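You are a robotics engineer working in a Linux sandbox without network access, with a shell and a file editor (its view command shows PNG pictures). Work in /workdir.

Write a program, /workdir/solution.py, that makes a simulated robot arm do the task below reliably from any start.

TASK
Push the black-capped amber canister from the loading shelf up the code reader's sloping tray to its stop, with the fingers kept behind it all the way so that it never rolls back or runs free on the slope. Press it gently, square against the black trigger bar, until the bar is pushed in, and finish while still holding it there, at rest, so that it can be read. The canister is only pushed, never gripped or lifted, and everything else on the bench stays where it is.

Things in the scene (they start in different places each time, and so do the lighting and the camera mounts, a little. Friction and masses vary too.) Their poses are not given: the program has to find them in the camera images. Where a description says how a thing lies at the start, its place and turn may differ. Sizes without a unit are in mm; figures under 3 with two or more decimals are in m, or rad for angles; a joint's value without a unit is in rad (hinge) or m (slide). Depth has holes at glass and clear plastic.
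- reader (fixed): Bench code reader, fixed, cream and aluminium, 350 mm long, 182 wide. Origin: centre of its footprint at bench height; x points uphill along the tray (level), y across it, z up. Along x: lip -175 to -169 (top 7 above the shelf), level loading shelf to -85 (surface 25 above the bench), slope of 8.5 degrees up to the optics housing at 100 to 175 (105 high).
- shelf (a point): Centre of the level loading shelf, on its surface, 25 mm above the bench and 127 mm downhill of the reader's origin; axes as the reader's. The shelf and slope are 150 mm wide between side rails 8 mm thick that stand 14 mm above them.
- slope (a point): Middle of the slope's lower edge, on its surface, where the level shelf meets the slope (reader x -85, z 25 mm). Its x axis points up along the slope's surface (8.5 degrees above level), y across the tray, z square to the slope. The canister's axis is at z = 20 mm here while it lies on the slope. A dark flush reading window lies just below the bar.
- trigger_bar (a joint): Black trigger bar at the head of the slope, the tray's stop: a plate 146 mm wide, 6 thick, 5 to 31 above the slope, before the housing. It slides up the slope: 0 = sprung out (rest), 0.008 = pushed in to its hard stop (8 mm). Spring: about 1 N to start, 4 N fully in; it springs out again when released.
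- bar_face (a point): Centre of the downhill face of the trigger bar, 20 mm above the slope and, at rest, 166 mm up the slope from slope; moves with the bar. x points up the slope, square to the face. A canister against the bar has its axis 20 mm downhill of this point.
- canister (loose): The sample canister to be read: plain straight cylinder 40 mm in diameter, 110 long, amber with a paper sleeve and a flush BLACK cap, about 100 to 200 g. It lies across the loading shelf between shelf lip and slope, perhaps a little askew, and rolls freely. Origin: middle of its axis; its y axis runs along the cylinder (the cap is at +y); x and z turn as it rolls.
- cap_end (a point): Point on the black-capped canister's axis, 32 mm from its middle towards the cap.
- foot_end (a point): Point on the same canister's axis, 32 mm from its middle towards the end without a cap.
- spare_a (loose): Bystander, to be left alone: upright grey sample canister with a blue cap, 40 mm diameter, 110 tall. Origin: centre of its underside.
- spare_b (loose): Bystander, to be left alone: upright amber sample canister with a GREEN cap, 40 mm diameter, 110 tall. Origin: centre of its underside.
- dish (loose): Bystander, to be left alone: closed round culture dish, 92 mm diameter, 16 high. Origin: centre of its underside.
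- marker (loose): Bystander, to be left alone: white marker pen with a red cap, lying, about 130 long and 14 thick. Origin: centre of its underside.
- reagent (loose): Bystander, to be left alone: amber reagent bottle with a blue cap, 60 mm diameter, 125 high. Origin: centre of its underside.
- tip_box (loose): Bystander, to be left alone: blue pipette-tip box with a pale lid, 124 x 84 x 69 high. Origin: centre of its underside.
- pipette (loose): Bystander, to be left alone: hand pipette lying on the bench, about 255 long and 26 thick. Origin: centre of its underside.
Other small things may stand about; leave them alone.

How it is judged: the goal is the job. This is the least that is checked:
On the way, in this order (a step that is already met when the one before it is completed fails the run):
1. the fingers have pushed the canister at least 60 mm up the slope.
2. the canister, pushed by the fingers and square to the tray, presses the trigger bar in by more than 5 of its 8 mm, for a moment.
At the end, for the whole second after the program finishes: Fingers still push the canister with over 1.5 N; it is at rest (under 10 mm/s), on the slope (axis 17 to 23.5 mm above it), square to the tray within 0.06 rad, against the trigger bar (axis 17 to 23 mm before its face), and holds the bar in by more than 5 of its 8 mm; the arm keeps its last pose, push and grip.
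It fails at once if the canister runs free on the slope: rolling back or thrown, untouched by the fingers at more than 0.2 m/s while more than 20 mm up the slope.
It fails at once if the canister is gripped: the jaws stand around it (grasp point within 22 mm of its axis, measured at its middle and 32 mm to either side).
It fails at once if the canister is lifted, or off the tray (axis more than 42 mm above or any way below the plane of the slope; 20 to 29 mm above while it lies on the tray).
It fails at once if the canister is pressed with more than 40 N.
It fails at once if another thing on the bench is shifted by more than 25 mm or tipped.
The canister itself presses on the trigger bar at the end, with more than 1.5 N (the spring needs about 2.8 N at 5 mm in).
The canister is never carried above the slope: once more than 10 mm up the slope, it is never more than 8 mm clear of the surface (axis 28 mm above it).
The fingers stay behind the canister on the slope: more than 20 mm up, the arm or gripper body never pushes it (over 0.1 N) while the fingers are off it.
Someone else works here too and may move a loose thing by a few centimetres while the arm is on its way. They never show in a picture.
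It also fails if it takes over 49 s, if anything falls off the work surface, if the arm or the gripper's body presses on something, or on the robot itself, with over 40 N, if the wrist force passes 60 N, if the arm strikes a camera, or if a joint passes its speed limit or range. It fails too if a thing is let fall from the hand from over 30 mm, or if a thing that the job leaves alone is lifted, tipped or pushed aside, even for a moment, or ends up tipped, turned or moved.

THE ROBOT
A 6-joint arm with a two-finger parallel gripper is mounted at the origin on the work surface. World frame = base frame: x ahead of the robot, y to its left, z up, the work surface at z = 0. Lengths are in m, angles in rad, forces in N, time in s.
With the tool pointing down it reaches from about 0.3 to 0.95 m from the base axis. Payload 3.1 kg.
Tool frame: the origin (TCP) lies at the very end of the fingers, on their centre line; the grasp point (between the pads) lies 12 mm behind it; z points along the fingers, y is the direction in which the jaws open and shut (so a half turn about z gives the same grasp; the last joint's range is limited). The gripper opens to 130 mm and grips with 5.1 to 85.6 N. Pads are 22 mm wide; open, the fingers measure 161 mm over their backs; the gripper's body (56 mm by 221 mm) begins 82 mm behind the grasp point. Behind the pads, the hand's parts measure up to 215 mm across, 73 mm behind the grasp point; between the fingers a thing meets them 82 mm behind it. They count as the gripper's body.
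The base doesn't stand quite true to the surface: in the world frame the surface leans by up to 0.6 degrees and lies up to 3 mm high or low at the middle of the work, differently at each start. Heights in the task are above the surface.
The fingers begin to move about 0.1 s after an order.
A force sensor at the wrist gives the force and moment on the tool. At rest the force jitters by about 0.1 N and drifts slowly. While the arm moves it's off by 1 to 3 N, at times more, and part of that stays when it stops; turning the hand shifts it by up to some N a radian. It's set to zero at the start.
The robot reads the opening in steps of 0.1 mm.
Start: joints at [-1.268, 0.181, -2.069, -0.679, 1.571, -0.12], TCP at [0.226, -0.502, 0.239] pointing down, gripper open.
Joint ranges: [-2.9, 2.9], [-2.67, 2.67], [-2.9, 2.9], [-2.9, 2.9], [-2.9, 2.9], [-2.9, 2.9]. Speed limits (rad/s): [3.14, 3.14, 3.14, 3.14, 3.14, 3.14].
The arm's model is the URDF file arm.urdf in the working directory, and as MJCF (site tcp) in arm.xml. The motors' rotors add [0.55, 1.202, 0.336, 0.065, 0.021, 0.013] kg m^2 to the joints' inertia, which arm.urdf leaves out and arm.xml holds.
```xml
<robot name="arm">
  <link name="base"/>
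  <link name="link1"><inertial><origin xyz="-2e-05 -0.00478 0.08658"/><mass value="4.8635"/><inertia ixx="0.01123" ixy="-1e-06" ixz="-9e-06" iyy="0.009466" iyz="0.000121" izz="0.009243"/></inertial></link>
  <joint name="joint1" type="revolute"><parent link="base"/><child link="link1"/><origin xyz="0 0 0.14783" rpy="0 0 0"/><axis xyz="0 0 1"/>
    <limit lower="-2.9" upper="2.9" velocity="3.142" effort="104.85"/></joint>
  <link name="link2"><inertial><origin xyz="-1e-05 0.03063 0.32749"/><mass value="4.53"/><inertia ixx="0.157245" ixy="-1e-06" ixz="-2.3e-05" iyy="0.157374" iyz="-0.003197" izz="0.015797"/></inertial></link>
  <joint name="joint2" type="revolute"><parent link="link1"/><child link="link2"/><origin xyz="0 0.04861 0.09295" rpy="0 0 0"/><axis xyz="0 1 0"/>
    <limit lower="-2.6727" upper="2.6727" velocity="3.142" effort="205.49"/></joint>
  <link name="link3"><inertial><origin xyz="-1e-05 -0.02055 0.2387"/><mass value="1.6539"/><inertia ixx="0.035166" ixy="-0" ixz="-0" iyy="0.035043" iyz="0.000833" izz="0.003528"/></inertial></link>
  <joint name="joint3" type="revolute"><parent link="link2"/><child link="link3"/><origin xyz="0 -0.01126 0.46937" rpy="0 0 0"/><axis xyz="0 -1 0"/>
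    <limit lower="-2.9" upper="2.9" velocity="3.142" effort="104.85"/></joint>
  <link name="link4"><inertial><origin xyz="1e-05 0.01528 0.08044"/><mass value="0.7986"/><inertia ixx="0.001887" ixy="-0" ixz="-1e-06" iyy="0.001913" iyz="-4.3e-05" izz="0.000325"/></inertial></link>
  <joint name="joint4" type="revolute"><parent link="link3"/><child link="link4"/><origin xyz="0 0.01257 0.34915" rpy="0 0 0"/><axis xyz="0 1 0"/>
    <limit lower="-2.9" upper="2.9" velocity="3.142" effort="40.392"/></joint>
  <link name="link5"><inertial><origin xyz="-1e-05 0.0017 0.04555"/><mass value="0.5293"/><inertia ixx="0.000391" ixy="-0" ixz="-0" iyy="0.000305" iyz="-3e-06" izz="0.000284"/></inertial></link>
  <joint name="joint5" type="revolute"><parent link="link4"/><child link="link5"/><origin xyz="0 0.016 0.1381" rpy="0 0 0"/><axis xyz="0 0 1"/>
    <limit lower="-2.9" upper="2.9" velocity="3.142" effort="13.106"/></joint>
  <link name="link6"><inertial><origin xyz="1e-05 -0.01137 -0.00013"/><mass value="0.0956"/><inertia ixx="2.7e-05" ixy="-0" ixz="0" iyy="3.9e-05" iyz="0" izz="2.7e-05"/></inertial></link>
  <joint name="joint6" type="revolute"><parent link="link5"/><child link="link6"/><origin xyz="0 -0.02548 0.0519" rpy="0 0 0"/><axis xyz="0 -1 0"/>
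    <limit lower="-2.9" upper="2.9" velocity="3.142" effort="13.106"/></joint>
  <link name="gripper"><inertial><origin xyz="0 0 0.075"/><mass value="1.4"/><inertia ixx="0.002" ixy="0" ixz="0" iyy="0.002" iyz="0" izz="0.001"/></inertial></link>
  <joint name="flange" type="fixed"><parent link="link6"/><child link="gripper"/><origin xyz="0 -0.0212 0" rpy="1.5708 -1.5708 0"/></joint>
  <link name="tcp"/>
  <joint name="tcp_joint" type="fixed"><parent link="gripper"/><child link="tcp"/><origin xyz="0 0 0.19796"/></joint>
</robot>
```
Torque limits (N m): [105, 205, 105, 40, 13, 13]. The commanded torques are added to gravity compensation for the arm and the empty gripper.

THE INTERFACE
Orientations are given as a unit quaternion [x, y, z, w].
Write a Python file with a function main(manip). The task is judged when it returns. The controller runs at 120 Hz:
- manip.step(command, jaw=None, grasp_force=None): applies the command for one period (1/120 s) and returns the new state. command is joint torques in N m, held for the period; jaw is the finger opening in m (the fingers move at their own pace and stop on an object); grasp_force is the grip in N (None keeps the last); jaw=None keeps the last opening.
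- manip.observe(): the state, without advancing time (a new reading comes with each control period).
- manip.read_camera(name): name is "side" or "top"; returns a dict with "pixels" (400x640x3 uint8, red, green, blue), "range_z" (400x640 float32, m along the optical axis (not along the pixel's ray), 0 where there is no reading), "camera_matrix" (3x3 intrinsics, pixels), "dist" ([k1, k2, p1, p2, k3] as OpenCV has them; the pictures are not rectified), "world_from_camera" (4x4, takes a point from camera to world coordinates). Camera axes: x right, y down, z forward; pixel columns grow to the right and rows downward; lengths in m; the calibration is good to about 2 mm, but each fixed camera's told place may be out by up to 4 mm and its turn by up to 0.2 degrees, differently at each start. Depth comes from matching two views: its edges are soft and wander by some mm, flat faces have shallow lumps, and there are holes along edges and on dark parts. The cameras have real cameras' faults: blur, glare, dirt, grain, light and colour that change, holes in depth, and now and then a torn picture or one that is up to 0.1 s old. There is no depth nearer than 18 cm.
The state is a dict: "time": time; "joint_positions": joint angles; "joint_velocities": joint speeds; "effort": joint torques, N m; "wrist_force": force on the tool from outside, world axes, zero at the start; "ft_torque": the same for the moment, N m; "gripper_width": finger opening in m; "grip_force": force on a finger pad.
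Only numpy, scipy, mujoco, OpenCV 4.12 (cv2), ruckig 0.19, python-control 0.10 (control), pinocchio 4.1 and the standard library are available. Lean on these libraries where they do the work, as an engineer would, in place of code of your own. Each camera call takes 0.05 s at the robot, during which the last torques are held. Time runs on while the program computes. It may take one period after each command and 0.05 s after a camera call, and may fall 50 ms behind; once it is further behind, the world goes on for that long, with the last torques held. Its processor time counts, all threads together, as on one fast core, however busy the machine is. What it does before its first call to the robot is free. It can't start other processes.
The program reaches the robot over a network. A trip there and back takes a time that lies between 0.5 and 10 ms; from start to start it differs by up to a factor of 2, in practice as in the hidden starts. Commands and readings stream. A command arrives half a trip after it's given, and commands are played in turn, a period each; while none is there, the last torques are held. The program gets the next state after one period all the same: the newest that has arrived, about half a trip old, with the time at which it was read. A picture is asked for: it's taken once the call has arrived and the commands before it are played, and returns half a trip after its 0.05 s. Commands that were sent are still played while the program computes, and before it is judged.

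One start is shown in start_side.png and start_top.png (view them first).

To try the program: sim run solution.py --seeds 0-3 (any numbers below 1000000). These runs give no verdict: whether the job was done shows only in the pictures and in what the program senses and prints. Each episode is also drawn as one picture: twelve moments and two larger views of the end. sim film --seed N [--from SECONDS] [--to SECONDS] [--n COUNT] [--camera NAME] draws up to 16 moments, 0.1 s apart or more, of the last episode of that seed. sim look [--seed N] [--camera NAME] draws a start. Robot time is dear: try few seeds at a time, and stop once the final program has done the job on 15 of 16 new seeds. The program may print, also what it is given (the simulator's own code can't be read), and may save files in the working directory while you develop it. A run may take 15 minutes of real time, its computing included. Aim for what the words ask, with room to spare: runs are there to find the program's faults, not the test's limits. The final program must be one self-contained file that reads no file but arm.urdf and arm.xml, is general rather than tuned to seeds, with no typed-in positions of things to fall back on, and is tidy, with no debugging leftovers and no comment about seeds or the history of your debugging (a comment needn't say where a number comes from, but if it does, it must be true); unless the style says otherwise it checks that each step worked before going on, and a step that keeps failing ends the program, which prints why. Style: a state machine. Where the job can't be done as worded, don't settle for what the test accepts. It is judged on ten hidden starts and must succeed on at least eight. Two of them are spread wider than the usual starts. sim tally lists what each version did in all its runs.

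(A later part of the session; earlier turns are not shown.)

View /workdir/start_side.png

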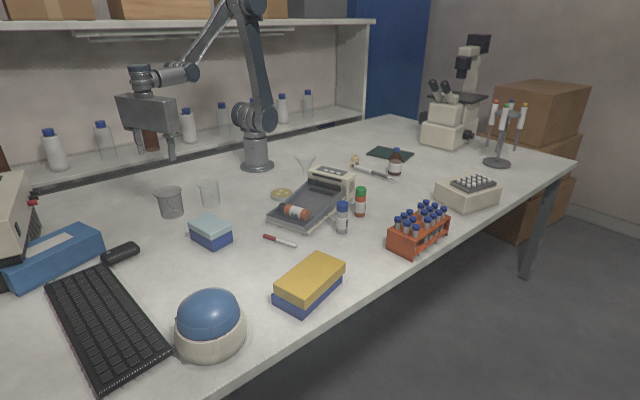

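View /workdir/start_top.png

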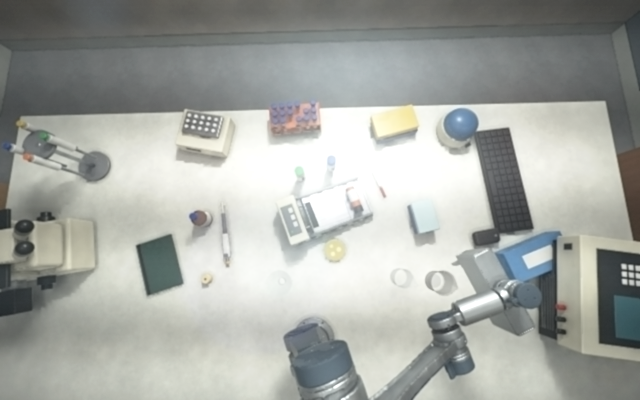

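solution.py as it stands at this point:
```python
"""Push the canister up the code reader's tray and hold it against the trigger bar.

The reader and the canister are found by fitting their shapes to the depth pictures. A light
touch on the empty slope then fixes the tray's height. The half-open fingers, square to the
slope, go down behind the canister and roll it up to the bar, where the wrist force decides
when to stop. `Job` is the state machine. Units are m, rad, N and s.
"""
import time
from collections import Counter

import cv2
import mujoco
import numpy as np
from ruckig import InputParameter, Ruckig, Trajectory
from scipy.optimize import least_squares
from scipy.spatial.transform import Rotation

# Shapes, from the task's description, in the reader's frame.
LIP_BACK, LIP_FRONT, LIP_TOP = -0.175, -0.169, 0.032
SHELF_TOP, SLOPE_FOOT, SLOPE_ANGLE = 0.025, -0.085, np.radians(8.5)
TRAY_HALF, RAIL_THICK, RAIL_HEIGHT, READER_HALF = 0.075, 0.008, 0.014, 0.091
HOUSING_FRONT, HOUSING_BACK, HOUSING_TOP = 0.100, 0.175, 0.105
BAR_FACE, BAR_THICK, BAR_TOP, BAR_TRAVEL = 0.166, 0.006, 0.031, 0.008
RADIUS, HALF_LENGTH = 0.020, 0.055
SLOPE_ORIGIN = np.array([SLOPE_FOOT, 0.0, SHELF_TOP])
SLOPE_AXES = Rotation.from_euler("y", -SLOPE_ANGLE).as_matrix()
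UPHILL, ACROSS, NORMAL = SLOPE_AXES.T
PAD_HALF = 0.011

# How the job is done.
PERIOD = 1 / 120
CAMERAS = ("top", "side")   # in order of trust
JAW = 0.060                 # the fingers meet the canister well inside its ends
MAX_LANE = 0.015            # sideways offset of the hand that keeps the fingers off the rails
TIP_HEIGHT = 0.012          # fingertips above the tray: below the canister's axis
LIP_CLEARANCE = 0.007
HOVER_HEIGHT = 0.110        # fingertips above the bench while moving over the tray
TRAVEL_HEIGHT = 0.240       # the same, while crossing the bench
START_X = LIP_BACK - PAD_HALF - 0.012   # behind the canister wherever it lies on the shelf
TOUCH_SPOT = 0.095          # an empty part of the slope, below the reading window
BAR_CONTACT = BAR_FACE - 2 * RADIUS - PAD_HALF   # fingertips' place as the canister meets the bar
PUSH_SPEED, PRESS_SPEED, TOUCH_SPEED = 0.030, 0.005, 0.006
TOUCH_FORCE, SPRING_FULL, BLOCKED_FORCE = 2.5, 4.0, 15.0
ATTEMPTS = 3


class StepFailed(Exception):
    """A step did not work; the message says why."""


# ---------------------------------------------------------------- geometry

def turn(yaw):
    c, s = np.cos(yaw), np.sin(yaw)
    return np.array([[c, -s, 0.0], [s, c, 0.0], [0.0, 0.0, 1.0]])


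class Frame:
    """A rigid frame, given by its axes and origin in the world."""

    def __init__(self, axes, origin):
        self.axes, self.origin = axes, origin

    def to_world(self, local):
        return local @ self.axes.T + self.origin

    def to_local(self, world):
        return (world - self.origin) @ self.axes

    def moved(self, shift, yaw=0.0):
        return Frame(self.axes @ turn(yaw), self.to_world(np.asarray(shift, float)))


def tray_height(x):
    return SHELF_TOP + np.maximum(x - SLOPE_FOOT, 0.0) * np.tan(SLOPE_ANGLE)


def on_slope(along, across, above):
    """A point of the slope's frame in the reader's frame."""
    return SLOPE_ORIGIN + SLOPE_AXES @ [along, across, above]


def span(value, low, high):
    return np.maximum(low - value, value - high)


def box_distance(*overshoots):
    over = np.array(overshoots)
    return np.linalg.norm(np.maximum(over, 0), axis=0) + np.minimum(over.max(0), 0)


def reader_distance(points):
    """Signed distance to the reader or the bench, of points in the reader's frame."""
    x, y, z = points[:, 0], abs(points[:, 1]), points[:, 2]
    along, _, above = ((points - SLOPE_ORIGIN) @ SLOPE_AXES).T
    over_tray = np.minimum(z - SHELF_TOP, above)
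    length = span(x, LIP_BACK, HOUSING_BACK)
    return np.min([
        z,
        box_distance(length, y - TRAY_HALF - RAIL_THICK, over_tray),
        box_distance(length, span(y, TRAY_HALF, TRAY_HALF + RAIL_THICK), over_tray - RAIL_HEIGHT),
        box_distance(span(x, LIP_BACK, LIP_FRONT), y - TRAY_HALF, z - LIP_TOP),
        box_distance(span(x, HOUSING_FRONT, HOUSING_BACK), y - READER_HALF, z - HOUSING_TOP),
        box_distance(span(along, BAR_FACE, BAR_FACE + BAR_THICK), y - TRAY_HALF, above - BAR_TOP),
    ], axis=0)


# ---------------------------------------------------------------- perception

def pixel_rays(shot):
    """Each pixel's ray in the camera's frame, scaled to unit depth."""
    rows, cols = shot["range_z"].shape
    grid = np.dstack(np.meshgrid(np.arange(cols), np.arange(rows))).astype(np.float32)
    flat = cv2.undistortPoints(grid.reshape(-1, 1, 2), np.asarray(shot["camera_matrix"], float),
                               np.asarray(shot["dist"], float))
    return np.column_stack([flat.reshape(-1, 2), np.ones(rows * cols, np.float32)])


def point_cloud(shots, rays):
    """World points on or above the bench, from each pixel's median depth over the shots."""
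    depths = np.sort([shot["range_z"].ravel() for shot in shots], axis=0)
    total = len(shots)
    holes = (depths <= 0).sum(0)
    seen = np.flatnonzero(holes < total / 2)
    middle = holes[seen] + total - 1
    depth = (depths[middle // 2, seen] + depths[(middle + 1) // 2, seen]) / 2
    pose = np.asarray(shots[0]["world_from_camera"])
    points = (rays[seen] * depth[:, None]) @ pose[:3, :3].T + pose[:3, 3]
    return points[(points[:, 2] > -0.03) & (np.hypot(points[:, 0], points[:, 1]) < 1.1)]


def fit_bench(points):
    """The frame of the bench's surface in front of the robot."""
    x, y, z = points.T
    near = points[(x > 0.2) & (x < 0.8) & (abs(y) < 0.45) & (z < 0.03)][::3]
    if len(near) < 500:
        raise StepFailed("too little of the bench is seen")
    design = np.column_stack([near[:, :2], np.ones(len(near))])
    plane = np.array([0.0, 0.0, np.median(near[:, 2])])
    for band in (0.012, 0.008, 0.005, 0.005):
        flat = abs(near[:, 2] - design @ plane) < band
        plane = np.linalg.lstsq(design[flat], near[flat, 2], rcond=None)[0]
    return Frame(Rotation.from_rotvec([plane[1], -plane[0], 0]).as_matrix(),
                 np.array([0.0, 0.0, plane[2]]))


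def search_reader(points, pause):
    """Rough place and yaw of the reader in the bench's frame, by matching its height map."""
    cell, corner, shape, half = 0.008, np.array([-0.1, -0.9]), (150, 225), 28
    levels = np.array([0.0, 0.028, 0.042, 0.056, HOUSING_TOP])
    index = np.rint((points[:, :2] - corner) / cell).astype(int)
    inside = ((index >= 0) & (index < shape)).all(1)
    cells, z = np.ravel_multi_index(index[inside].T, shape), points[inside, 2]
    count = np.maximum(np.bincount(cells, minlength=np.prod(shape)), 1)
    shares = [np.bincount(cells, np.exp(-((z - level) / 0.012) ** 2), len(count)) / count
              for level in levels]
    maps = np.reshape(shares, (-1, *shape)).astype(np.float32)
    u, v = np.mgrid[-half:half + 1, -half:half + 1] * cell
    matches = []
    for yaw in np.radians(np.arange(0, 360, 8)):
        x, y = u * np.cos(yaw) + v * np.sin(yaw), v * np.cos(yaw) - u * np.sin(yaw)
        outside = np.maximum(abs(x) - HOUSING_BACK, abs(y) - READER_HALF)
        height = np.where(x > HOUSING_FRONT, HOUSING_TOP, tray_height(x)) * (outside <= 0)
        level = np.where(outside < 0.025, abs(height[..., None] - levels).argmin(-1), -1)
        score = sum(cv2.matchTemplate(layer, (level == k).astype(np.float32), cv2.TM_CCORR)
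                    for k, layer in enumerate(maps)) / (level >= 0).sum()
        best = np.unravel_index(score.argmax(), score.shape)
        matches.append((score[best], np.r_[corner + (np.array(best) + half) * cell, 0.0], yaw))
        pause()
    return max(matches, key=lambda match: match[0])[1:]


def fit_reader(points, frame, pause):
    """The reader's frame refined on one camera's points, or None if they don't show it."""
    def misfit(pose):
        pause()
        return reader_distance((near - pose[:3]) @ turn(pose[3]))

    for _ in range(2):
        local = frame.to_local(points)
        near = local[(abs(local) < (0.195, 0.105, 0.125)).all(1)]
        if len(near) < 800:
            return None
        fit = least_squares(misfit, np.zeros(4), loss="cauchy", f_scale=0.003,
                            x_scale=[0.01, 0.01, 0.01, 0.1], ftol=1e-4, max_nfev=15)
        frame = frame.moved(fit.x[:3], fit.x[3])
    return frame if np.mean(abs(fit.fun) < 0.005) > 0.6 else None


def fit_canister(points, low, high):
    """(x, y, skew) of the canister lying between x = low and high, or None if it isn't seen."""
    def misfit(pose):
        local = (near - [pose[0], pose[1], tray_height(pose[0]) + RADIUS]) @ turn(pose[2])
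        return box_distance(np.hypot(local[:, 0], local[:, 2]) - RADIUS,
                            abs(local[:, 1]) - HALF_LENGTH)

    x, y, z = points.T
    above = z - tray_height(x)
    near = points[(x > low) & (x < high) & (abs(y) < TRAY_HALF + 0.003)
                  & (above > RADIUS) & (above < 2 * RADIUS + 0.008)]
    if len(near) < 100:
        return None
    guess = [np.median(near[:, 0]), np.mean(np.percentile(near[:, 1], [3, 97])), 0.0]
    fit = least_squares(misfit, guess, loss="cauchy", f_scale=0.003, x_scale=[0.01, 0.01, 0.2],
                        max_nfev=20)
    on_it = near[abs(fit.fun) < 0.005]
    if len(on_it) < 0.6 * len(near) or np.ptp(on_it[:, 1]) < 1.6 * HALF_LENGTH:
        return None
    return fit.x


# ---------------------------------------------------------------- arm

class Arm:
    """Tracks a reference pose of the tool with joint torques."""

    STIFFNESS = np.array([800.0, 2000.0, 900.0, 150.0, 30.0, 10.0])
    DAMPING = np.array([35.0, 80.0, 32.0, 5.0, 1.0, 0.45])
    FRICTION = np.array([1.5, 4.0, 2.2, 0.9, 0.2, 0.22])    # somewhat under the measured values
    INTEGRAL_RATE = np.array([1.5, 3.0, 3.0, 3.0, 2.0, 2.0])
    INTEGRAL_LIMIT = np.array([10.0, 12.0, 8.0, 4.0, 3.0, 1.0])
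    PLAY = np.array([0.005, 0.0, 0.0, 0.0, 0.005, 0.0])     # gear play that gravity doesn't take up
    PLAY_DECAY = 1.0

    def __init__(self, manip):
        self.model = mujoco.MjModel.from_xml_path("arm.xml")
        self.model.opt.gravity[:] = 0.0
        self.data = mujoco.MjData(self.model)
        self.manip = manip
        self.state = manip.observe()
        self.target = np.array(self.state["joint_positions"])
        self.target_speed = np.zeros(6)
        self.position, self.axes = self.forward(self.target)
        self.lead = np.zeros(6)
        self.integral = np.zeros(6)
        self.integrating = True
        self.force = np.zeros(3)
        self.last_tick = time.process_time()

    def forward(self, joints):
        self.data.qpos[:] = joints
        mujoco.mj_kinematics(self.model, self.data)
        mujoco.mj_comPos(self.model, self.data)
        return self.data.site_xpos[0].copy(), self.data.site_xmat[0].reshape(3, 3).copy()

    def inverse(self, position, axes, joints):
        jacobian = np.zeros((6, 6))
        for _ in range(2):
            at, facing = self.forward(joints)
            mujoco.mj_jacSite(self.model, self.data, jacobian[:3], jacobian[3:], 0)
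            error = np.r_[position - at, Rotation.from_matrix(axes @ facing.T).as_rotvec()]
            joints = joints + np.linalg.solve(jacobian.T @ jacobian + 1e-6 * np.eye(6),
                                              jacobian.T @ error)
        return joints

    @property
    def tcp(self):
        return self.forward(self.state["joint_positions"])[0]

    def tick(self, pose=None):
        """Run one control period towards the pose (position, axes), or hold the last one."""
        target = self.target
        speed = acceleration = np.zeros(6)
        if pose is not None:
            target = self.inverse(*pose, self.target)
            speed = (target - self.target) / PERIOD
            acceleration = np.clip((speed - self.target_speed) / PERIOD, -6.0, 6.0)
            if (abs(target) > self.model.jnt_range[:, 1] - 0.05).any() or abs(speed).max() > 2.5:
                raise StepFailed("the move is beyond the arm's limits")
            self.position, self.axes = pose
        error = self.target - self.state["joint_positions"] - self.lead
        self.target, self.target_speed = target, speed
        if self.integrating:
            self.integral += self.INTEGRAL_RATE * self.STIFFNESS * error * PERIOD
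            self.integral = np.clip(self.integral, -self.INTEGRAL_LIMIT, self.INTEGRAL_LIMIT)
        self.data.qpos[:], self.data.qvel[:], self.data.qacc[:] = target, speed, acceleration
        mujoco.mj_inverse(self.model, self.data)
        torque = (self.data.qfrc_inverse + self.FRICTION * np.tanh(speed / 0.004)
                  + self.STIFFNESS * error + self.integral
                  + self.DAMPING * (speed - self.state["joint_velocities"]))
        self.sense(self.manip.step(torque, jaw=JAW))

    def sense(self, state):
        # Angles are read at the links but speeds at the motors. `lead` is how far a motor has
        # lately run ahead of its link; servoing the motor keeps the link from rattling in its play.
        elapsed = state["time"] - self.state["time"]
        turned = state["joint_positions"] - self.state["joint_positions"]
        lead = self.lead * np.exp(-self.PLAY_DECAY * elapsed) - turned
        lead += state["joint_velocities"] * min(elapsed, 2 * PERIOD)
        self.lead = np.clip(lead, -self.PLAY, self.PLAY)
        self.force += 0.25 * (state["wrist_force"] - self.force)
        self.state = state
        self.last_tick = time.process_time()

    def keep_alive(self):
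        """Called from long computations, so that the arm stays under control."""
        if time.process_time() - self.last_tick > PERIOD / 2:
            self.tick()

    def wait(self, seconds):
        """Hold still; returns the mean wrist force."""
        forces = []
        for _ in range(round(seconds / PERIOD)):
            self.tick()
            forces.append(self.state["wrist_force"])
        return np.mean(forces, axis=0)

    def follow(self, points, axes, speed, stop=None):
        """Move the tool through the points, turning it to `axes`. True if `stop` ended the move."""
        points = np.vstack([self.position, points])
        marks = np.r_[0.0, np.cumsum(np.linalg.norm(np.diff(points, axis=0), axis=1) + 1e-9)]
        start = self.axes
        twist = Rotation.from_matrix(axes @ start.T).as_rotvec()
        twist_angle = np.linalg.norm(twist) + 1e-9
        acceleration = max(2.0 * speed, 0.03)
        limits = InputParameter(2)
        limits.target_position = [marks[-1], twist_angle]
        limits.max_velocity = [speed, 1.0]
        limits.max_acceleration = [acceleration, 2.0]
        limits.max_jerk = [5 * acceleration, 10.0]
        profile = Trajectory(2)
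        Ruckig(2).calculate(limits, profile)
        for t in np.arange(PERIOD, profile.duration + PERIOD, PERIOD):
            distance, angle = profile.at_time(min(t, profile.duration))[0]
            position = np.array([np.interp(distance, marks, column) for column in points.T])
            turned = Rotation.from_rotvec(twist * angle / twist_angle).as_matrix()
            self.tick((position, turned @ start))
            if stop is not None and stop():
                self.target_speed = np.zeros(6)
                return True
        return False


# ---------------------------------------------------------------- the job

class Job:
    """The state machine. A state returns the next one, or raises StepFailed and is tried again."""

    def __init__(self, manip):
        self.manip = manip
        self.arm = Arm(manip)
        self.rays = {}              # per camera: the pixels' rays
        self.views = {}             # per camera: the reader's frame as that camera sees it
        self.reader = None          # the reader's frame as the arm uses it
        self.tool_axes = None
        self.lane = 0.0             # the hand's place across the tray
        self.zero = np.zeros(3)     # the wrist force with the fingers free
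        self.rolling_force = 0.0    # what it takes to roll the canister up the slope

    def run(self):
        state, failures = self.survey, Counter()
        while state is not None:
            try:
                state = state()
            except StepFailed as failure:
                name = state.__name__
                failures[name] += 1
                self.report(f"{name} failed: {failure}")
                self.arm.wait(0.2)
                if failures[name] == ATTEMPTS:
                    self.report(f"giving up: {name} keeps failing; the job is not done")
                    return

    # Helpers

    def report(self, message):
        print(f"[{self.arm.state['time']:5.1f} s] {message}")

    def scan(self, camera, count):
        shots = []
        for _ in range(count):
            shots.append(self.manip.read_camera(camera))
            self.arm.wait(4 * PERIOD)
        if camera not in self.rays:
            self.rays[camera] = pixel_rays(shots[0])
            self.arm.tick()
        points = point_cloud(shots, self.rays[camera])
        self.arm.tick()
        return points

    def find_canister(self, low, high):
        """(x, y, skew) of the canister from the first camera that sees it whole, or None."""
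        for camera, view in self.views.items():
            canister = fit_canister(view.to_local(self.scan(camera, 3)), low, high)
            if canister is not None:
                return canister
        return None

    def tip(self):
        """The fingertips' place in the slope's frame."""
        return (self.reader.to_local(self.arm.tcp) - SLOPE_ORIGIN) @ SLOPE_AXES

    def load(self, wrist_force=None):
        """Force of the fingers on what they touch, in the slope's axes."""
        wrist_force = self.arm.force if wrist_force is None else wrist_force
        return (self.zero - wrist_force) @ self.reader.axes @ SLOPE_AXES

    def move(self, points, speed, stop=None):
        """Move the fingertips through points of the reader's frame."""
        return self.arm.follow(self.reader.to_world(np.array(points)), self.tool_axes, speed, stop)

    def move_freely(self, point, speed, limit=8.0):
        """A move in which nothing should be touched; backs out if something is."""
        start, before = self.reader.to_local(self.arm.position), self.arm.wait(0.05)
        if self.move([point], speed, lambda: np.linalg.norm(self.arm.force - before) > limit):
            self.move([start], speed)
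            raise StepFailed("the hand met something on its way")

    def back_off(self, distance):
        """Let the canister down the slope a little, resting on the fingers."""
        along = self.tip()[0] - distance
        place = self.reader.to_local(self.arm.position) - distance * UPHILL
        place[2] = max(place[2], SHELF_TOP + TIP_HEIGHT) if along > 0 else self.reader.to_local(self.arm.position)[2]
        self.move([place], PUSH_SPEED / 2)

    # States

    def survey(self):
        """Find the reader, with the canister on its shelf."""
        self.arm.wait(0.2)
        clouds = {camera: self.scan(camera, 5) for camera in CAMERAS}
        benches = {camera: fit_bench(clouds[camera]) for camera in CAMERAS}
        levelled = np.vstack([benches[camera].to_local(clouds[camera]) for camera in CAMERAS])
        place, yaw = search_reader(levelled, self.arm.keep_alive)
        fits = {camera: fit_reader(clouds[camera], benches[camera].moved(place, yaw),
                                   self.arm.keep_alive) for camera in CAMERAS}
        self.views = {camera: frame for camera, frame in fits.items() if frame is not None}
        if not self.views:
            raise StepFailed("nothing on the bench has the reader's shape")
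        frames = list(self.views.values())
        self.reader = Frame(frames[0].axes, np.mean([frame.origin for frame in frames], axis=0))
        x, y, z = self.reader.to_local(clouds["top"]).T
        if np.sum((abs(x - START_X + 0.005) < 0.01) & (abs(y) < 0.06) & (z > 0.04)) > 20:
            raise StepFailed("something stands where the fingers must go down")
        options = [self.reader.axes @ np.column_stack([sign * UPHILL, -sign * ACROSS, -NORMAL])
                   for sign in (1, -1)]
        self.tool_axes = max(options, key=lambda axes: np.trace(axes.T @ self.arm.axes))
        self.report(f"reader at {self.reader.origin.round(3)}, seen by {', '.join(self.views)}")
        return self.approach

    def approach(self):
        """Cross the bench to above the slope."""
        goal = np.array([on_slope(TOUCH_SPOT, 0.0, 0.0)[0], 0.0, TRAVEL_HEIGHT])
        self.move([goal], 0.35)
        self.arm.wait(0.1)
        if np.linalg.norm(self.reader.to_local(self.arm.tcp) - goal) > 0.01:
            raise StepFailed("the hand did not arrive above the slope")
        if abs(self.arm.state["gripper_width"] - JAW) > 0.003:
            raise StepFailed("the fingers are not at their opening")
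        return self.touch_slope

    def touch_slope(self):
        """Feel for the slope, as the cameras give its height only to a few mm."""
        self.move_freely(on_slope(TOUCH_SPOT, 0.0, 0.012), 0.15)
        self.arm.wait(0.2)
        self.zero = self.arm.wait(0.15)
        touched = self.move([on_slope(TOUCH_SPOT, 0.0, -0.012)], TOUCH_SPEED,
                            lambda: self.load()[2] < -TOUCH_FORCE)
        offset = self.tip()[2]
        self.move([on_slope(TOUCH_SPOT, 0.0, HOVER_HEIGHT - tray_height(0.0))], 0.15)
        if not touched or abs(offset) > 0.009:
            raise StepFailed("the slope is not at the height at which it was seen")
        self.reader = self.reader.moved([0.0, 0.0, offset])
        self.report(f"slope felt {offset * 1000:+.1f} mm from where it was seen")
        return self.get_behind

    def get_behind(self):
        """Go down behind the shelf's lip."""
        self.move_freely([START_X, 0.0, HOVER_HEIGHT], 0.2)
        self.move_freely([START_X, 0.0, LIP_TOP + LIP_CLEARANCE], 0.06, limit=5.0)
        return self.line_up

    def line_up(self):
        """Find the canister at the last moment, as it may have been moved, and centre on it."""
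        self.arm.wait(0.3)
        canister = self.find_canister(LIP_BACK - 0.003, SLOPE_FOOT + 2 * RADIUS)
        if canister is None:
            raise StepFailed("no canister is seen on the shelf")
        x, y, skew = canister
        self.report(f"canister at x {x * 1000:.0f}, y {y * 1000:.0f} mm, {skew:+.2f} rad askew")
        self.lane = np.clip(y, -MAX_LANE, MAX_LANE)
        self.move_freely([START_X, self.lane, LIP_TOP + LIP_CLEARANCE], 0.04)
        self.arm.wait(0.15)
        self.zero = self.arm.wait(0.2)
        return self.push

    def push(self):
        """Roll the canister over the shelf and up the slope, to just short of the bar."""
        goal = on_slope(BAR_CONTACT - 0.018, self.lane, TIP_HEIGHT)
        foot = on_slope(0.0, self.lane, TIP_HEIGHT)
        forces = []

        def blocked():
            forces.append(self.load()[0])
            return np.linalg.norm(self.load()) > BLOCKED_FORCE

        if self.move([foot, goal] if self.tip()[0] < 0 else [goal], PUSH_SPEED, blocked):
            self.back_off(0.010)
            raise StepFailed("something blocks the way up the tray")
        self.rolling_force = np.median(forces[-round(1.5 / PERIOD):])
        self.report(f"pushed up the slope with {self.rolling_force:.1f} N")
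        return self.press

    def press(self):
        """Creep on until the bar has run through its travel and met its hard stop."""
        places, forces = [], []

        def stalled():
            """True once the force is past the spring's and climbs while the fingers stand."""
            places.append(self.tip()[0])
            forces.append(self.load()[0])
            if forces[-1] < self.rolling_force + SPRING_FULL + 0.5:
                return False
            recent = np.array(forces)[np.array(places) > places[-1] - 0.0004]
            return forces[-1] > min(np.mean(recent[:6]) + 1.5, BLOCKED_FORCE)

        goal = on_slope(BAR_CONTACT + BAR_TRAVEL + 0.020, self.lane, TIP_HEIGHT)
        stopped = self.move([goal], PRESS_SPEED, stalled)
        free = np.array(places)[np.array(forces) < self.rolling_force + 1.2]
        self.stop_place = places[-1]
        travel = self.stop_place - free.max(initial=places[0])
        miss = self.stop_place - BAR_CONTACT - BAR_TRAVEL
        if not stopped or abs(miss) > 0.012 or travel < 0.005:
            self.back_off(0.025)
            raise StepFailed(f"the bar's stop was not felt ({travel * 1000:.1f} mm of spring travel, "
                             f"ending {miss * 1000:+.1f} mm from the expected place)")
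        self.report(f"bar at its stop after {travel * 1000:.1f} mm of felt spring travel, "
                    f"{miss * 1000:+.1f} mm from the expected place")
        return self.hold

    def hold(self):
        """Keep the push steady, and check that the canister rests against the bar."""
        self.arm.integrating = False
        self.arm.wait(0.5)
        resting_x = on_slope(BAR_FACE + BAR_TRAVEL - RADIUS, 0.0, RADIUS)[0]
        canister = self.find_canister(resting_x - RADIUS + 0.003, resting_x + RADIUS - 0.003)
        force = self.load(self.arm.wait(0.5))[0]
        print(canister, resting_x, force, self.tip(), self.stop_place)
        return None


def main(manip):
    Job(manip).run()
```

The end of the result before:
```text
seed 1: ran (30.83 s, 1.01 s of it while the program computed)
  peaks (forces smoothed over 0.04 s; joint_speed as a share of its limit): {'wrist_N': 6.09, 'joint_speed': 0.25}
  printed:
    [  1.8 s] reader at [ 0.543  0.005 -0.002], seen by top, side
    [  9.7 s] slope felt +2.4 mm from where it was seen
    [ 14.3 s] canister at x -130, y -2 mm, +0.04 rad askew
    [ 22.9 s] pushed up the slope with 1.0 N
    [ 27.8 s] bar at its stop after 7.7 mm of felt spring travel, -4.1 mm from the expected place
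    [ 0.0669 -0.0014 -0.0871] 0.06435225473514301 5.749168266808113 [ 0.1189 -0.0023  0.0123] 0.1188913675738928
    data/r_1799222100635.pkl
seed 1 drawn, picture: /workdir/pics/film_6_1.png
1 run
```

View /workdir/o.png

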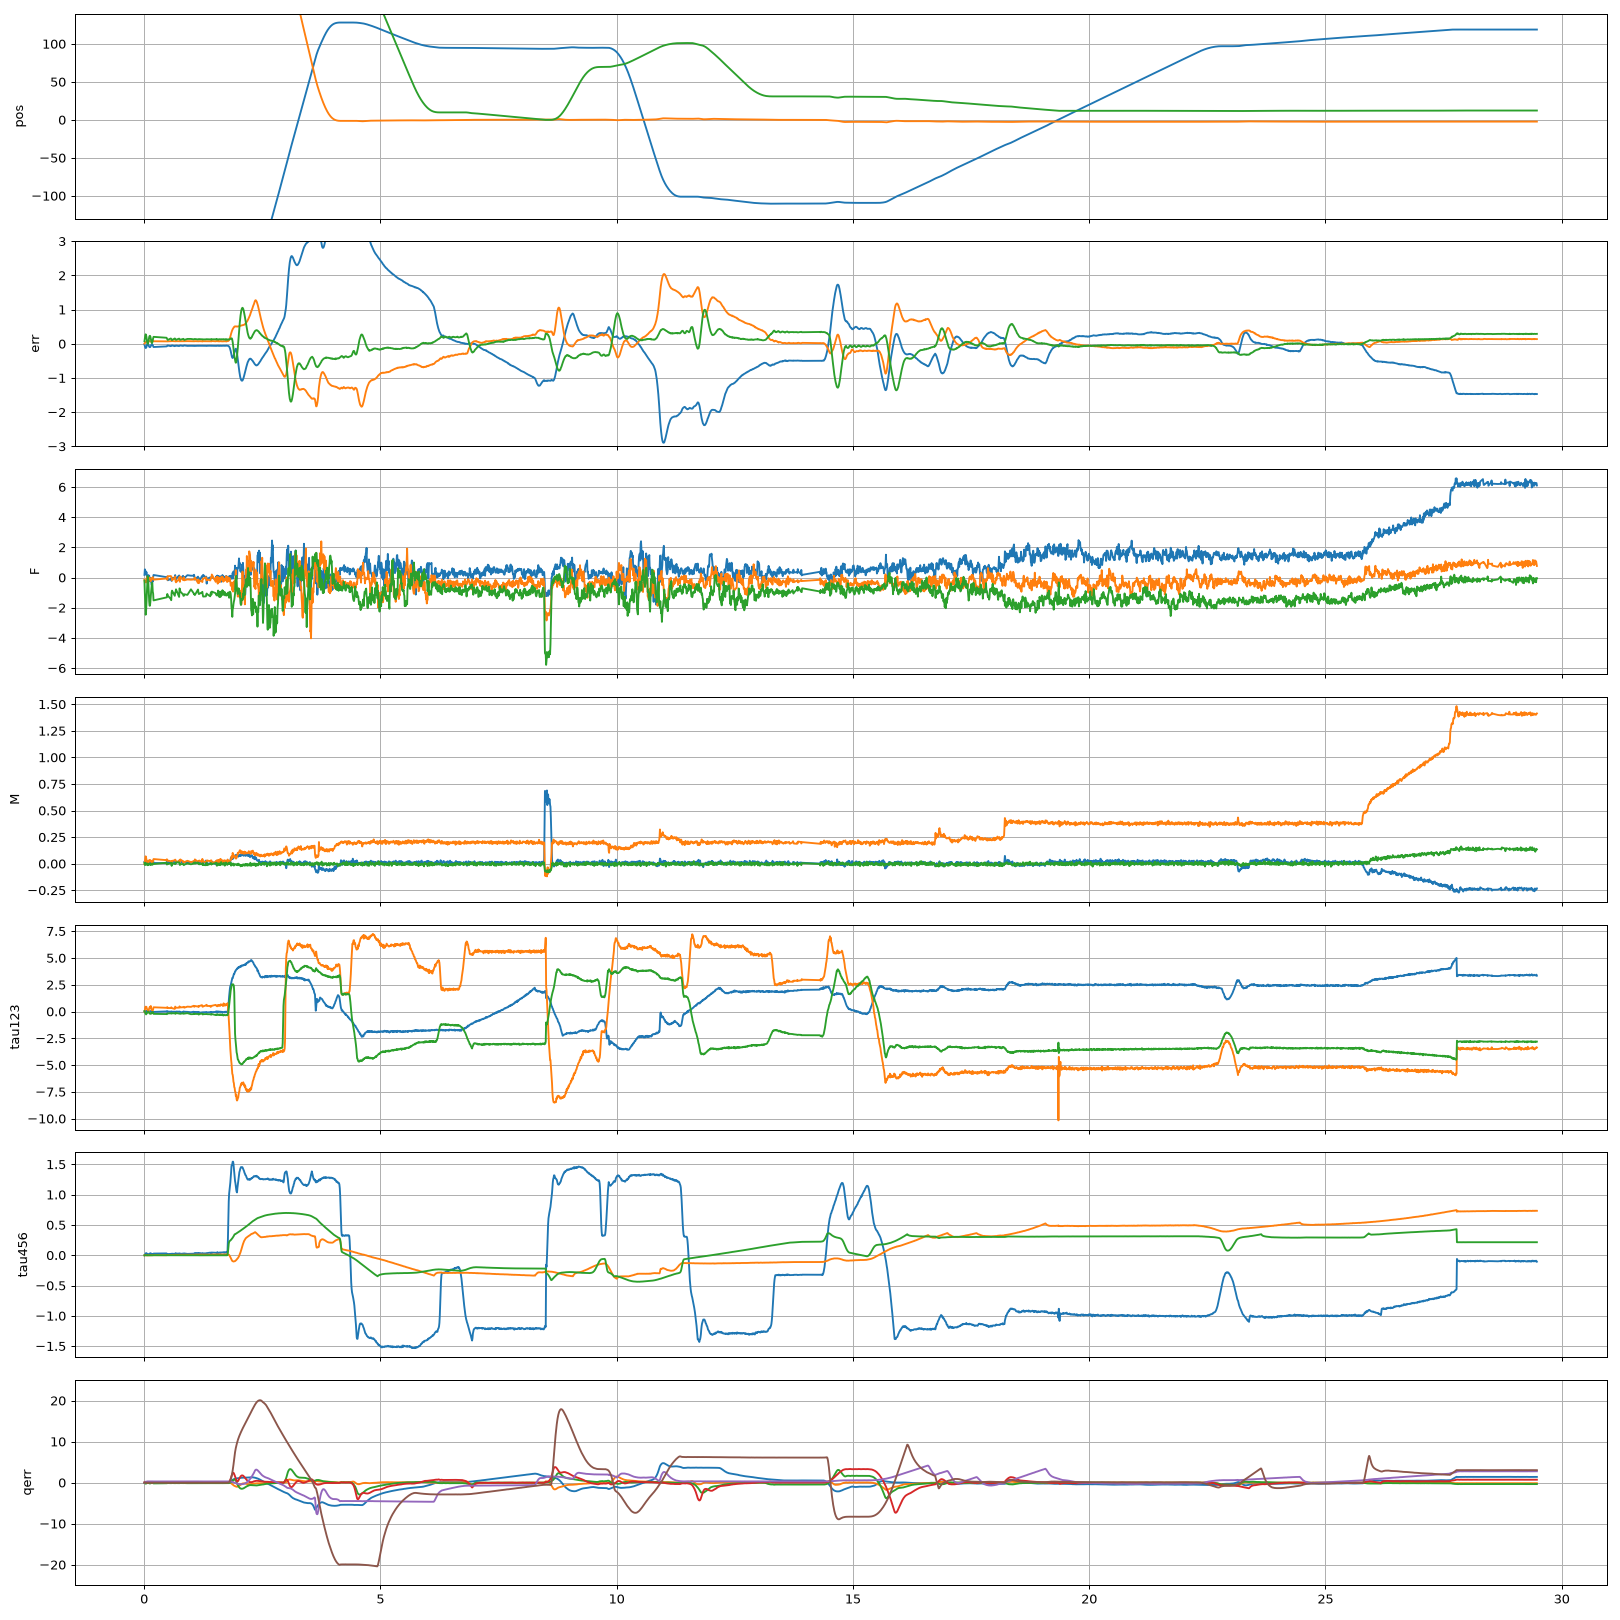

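```bash
cd /workdir; cat > t2.py <<'E'
import pickle,glob,time
from solution import *
np.set_printoptions(precision=4,suppress=True)
def trace(o,D,can):
    t=np.full(len(D),0.9*np.linalg.norm(o)-.2)
    for _ in range(70):
        P=o+D*t[:,None]; L=(P-[can[0],can[1],.045])@turn(can[2])
        d=np.minimum(reader_distance(P),box_distance(np.hypot(L[:,0],L[:,2])-.02,abs(L[:,1])-.055))
        d=np.minimum(d,box_distance(abs(P[:,0])-.175,abs(P[:,1])-.091,P[:,2]-.012))
        t+=d
    return t
for f in sorted(glob.glob('data/g_*.pkl')):
    d=pickle.load(open(f,'rb')); C={};B={};S={};Ry={}
    for c in CAMERAS:
        S[c]=[s for n,s in d if n==c]; Ry[c]=pixel_rays(S[c][0]); C[c]=point_cloud(S[c],Ry[c]); B[c]=fit_bench(C[c])
    o,yaw=search_reader(np.vstack([B[c].to_local(C[c]) for c in CAMERAS]),lambda:0)
    for c in CAMERAS:
        F=fit_reader(C[c],B[c].moved(o,yaw),lambda:0); can=fit_canister(F.to_local(C[c]),-.178,-.045)
        T=S[c][0]['world_from_camera']; Z=np.array([s['range_z'] for s in S[c]]); Z[Z==0]=np.nan; Z=np.nanmedian(Z,0)
        R=Ry[c].reshape(400,640,3); L=F.to_local((R*np.nan_to_num(Z)[...,None])@T[:3,:3].T+T[:3,3])
        m=(abs(L)<(.21,.115,.12)).all(-1); r,cc=np.where(m); sl=np.s_[r.min()-3:r.max()+4,cc.min()-3:cc.max()+4]
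        R2=cv2.resize(R[sl],None,fx=2,fy=2); n=np.linalg.norm(R2,axis=-1)
        def res(p):
            G=F.moved(p[:3],p[3]); t=trace(G.to_local(T[:3,3]),(R2/n[...,None]).reshape(-1,3)@T[:3,:3].T@G.axes,can).reshape(n.shape)/n
            z=cv2.resize(cv2.GaussianBlur(t,(0,0),1.8),None,fx=.5,fy=.5,interpolation=cv2.INTER_AREA)
            return (z-Z[sl])[m[sl]]
        p=np.zeros(4);h=np.array([.0015,.0015,.001,.01])
        for it in range(3):
            e=res(p);J=np.array([(res(p+h*k)-res(p-h*k))/2/(h@k) for k in np.eye(4)]).T
            w=1/(1+(e/.008)**2)/(1+(np.linalg.norm(J[:,:2],axis=1)/2)**2); p-=np.linalg.solve(J.T@(J*w[:,None]),J.T@(w*e))
        y=np.arctan2(F.axes[1,0],F.axes[0,0]); print(c,F.origin,round(y,4),'corr',p,round(y+p[3],4),can,flush=True)
E
OMP_NUM_THREADS=1 python3 -W ignore t2.py
```

View /workdir/o2.png

```text
top [ 0.541   0.0071 -0.002 ] 1.8753 corr [-0.0002 -0.0005 -0.0003  0.0057] 1.881 [-0.1291 -0.0042  0.0274]
side [ 0.5453  0.0016 -0.0023] 1.8924 corr [ 0.      0.0005 -0.0005 -0.0053] 1.887 [-0.1277  0.0001 -0.0328]
top [ 0.5878  0.0113 -0.0002] 1.6139 corr [ 0.0001 -0.0002 -0.0006  0.0067] 1.6206 [-0.1325 -0.0068  0.0081]
side [ 0.594   0.014  -0.0037] 1.6447 corr [ 0.0003  0.0014 -0.0004 -0.0119] 1.6328 [-0.1323  0.0051 -0.162 ]
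top [0.6246 0.0113 0.003 ] 1.283 corr [-0.0003 -0.0002 -0.0002  0.0007] 1.2837 [-0.1248  0.0018 -0.1702]
side [ 0.6279  0.0094 -0.0017] 1.296 corr [-0.      0.0014 -0.0004 -0.0087] 1.2874 [-0.1234  0.0094 -0.1345]
top [ 0.5835 -0.0629  0.0042] 1.2289 corr [ 0.0005 -0.0003 -0.0004  0.0031] 1.232 [-0.1207  0.0035  0.0869]
side [ 0.5837 -0.0647  0.006 ] 1.2535 corr [-0.0005  0.0018 -0.0005 -0.0138] 1.2397 [-0.1209  0.0157  0.02  ]
```

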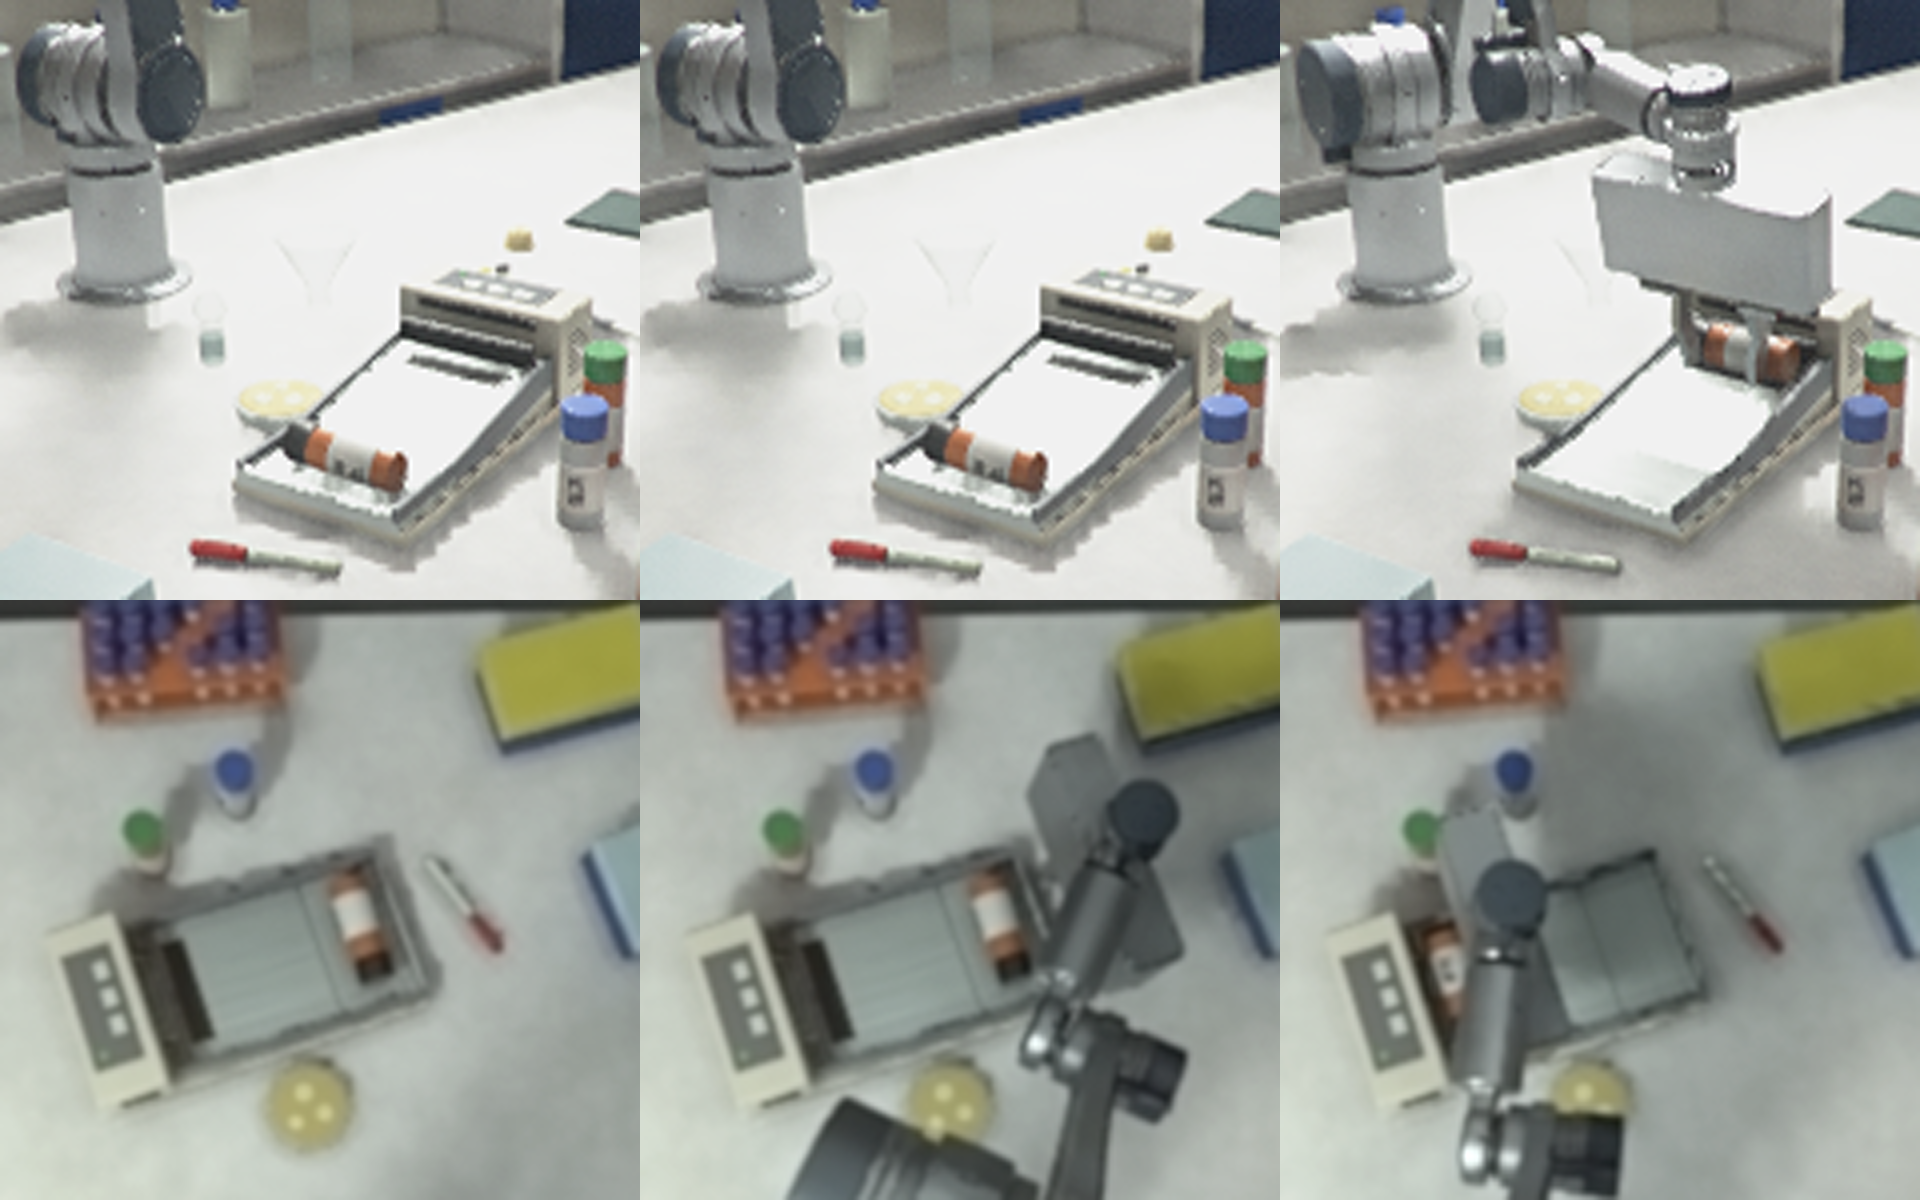

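```bash
cd /workdir; cat > edit2.py <<'E'
s=open('solution.py').read()
def rep(a,b):
    global s
    assert s.count(a)==1,a
    s=s.replace(a,b)
def between(a,b,new):
    global s
    i=s.index(a); j=s.index(b,i); s=s[:i]+new+s[j:]
rep('CAMERAS = ("top", "side")   # in order of trust','CAMERAS = {"top": 2.0, "side": 1.0}   # and how much each is trusted')
rep('TOUCH_FORCE, SPRING_FULL, BLOCKED_FORCE = 2.5, 4.0, 15.0','TOUCH_FORCE, STOP_FORCE, BLOCKED_FORCE = 2.5, 2.0, 15.0   # STOP_FORCE: on top of the spring\'s')
rep('PAD_HALF = 0.011\n','PAD_HALF = 0.011\nSPRING_FULL = 4.0\nLEVER = 0.2     # about the distance from the wrist\'s sensor to the fingers\' ends\n')
rep('# Shapes, from the task\'s description, in the reader\'s frame.',"# The reader (in its own frame), the canister and the hand.")
rep('self.force = np.zeros(3)\n','self.wrench = np.zeros(6)   # the wrist\'s force and moment, smoothed\n')
rep('self.force += 0.25 * (state["wrist_force"] - self.force)','self.wrench += 0.25 * (np.r_[state["wrist_force"], state["ft_torque"]] - self.wrench)')
between('    def wait(self','    def follow','''    def wait(self, seconds):
        """Hold still; returns the mean wrench."""
        wrenches = []
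        for _ in range(round(seconds / PERIOD)):
            self.tick()
            wrenches.append(self.wrench.copy())
        return np.mean(wrenches, axis=0)

''')
rep('self.zero = np.zeros(3)     # the wrist force with','self.zero = np.zeros(6)     # the wrist\'s wrench with')
rep('''up the slope

    def run''','''up the slope
        self.stop_place = 0.0       # the fingertips' place with the bar at its hard stop

    def run''')
rep('''the job is not done")
                    return
''','''the job is not done")
                    return
                if state == self.hold:
                    state = self.press
''')
between('    def load(self','    def move(self','''    def load(self):
        """Force of the fingers on what they touch, in the slope's axes."""
        return (self.zero - self.arm.wrench)[:3] @ self.reader.axes @ SLOPE_AXES

    def thrust(self, wrench):
        """The fingers' uphill force, from the wrist's moment, which is quieter than its force."""
        return (wrench - self.zero)[3:] @ self.reader.axes @ ACROSS / LEVER

''')
rep('''self.arm.wait(0.05)
        if self.move([point], speed, lambda: np.linalg.norm(self.arm.force - before) > limit):''','''self.arm.wait(0.05)
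        if self.move([point], speed, lambda: np.linalg.norm((self.arm.wrench - before)[:3]) > limit):''')
rep('limit=8.0','limit=10.0'); rep('limit=5.0','limit=6.0')
between('    def back_off','    # States','''    def back_off(self, distance):
        """Go back down the tray a little, the canister resting on the fingers."""
        x, y, z = self.reader.to_local(self.arm.position)
        drop = tray_height(x) - tray_height(x - distance)
        self.move([[x - distance, y, z - drop]], PUSH_SPEED / 2)

''')
rep('''        self.reader = Frame(frames[0].axes, np.mean([frame.origin for frame in frames], axis=0))
''','''        weights = [CAMERAS[camera] for camera in self.views]
        self.reader = Frame(
            Rotation.from_matrix([frame.axes for frame in frames]).mean(weights).as_matrix(),
            np.average([frame.origin for frame in frames], axis=0, weights=weights))
''')
rep('''            forces.append(self.load()[0])
            return np.linalg''','''            forces.append(self.thrust(self.arm.wrench))
            return np.linalg''')
rep('''        self.report(f"pushed up''','''        ahead = goal[0] + PAD_HALF
        if self.rolling_force < 0.3 and self.find_canister(ahead, ahead + 2 * RADIUS) is None:
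            raise StepFailed("the canister is neither felt nor seen in front of the fingers")
        self.report(f"pushed up''')
between('    def press(self','def main','''    def press(self):
        """Creep on until the bar has run through its travel and met its hard stop."""
        places, forces = [], []

        def stalled():
            """True once the force is past the spring's and climbs while the fingers stand."""
            places.append(self.tip()[0])
            forces.append(self.thrust(self.arm.wrench))
            if forces[-1] < self.rolling_force + SPRING_FULL + 0.5:
                return False
            just_before = forces[np.argmax(np.array(places) > places[-1] - 0.0004)]
            return forces[-1] > min(just_before + STOP_FORCE, BLOCKED_FORCE)

        goal = on_slope(BAR_CONTACT + BAR_TRAVEL + 0.018, self.lane, TIP_HEIGHT)
        stopped = self.move([goal], PRESS_SPEED, stalled)
        self.stop_place = places[-1]
        free = np.array(places)[np.array(forces) < self.rolling_force + 1.0]
        travel = self.stop_place - free.max(initial=places[0])
        miss = self.stop_place - BAR_CONTACT - BAR_TRAVEL
        felt = f"{travel * 1000:.1f} mm of spring, ending {miss * 1000:+.1f} mm from where expected"
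        if not stopped or abs(miss) > 0.012 or travel < 0.006:
            self.back_off(0.025)
            raise StepFailed(f"the bar's stop was not felt ({felt})")
        self.report(f"bar at its stop ({felt})")
        return self.hold

    def hold(self):
        """Keep the push steady, and check that the canister stays at rest against the bar."""
        self.arm.integrating = False    # it would build up force against the hard stop
        self.arm.wait(0.4)
        resting_x = on_slope(BAR_FACE + BAR_TRAVEL - RADIUS, 0.0, RADIUS)[0]
        canister = self.find_canister(resting_x - RADIUS + 0.003, resting_x + RADIUS - 0.003)
        force = self.thrust(self.arm.wait(0.6))
        slip = self.tip()[0] - self.stop_place
        if not SPRING_FULL < force < BLOCKED_FORCE or abs(slip) > 0.001:
            self.arm.integrating = True
            self.back_off(0.015)
            raise StepFailed(f"the hold is not steady ({force:.1f} N, moved {slip * 1000:+.1f} mm)")
        seen = ("hidden from the cameras" if canister is None
                else f"seen {(canister[0] - resting_x) * 1000:+.1f} mm from its reading place")
        self.report(f"done: holding the canister against the bar with {force:.1f} N; it is {seen}")
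        return None


''')
open('solution.py','w').write(s)
E
python3 edit2.py; sed -i 's/KEEP=True/KEEP=True/' tail.py; cat solution.py tail.py > dev.py; sim run dev.py --seeds 2-5
```

```text
seed 2: ran (31.74 s, 0.53 s of it while the program computed)
  peaks (forces smoothed over 0.04 s; joint_speed as a share of its limit): {'wrist_N': 9.0, 'joint_speed': 0.33}
  printed:
    [  1.5 s] reader at [0.626 0.011 0.001], seen by top, side
    [ 10.1 s] slope felt -0.8 mm from where it was seen
    [ 14.3 s] canister at x -125, y 1 mm, -0.16 rad askew
    [ 22.9 s] pushed up the slope with 1.1 N
    [ 28.5 s] bar at its stop (8.2 mm of spring, ending -1.7 mm from where expected)
    [ 30.3 s] done: holding the canister against the bar with 6.5 N; it is hidden from the cameras
    data/r_1799222320895.pkl
seed 3: ran (32.71 s, 0.53 s of it while the program computed)
  peaks (forces smoothed over 0.04 s; joint_speed as a share of its limit): {'wrist_N': 6.79, 'joint_speed': 0.28}
  printed:
    [  1.6 s] reader at [ 0.59   0.012 -0.001], seen by top, side
    [ 10.1 s] slope felt -0.2 mm from where it was seen
    [ 14.4 s] canister at x -132, y -6 mm, -0.08 rad askew
    [ 23.2 s] pushed up the slope with 1.2 N
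    [ 29.7 s] bar at its stop (8.3 mm of spring, ending +2.1 mm from where expected)
    [ 31.4 s] done: holding the canister against the bar with 6.6 N; it is seen -0.4 mm from its reading place
    data/r_1799222322658.pkl
seed 4: ran (31.66 s, 0.4 s of it while the program computed)
  peaks (forces smoothed over 0.04 s; joint_speed as a share of its limit): {'wrist_N': 7.92, 'joint_speed': 0.34}
  printed:
    [  1.5 s] reader at [ 0.583 -0.028 -0.002], seen by top, side
    [  9.2 s] slope felt +4.1 mm from where it was seen
    [ 13.4 s] canister at x -127, y -5 mm, -0.06 rad askew
    [ 22.2 s] pushed up the slope with 1.0 N
    [ 28.6 s] bar at its stop (8.3 mm of spring, ending +1.6 mm from where expected)
    [ 30.4 s] done: holding the canister against the bar with 6.9 N; it is hidden from the cameras
    data/r_1799222319934.pkl
seed 5: ran (32.65 s, 0.64 s of it while the program computed)
  peaks (forces smoothed over 0.04 s; joint_speed as a share of its limit): {'wrist_N': 7.59, 'joint_speed': 0.32}
  printed:
    [  1.7 s] reader at [ 0.567  0.111 -0.   ], seen by top, side
    [ 10.2 s] slope felt +0.7 mm from where it was seen
    [ 14.6 s] canister at x -115, y -11 mm, -0.04 rad askew
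    [ 23.6 s] pushed up the slope with 0.7 N
    [ 29.7 s] bar at its stop (8.2 mm of spring, ending -0.1 mm from where expected)
    [ 31.4 s] done: holding the canister against the bar with 6.6 N; it is seen +1.6 mm from its reading place
    data/r_1799222323512.pkl
seed 2 drawn, picture: /workdir/pics/film_10_2.png
seed 3 drawn, picture: /workdir/pics/film_10_3.png
seed 4 drawn, picture: /workdir/pics/film_10_4.png
seed 5 drawn, picture: /workdir/pics/film_10_5.png
4 run
```

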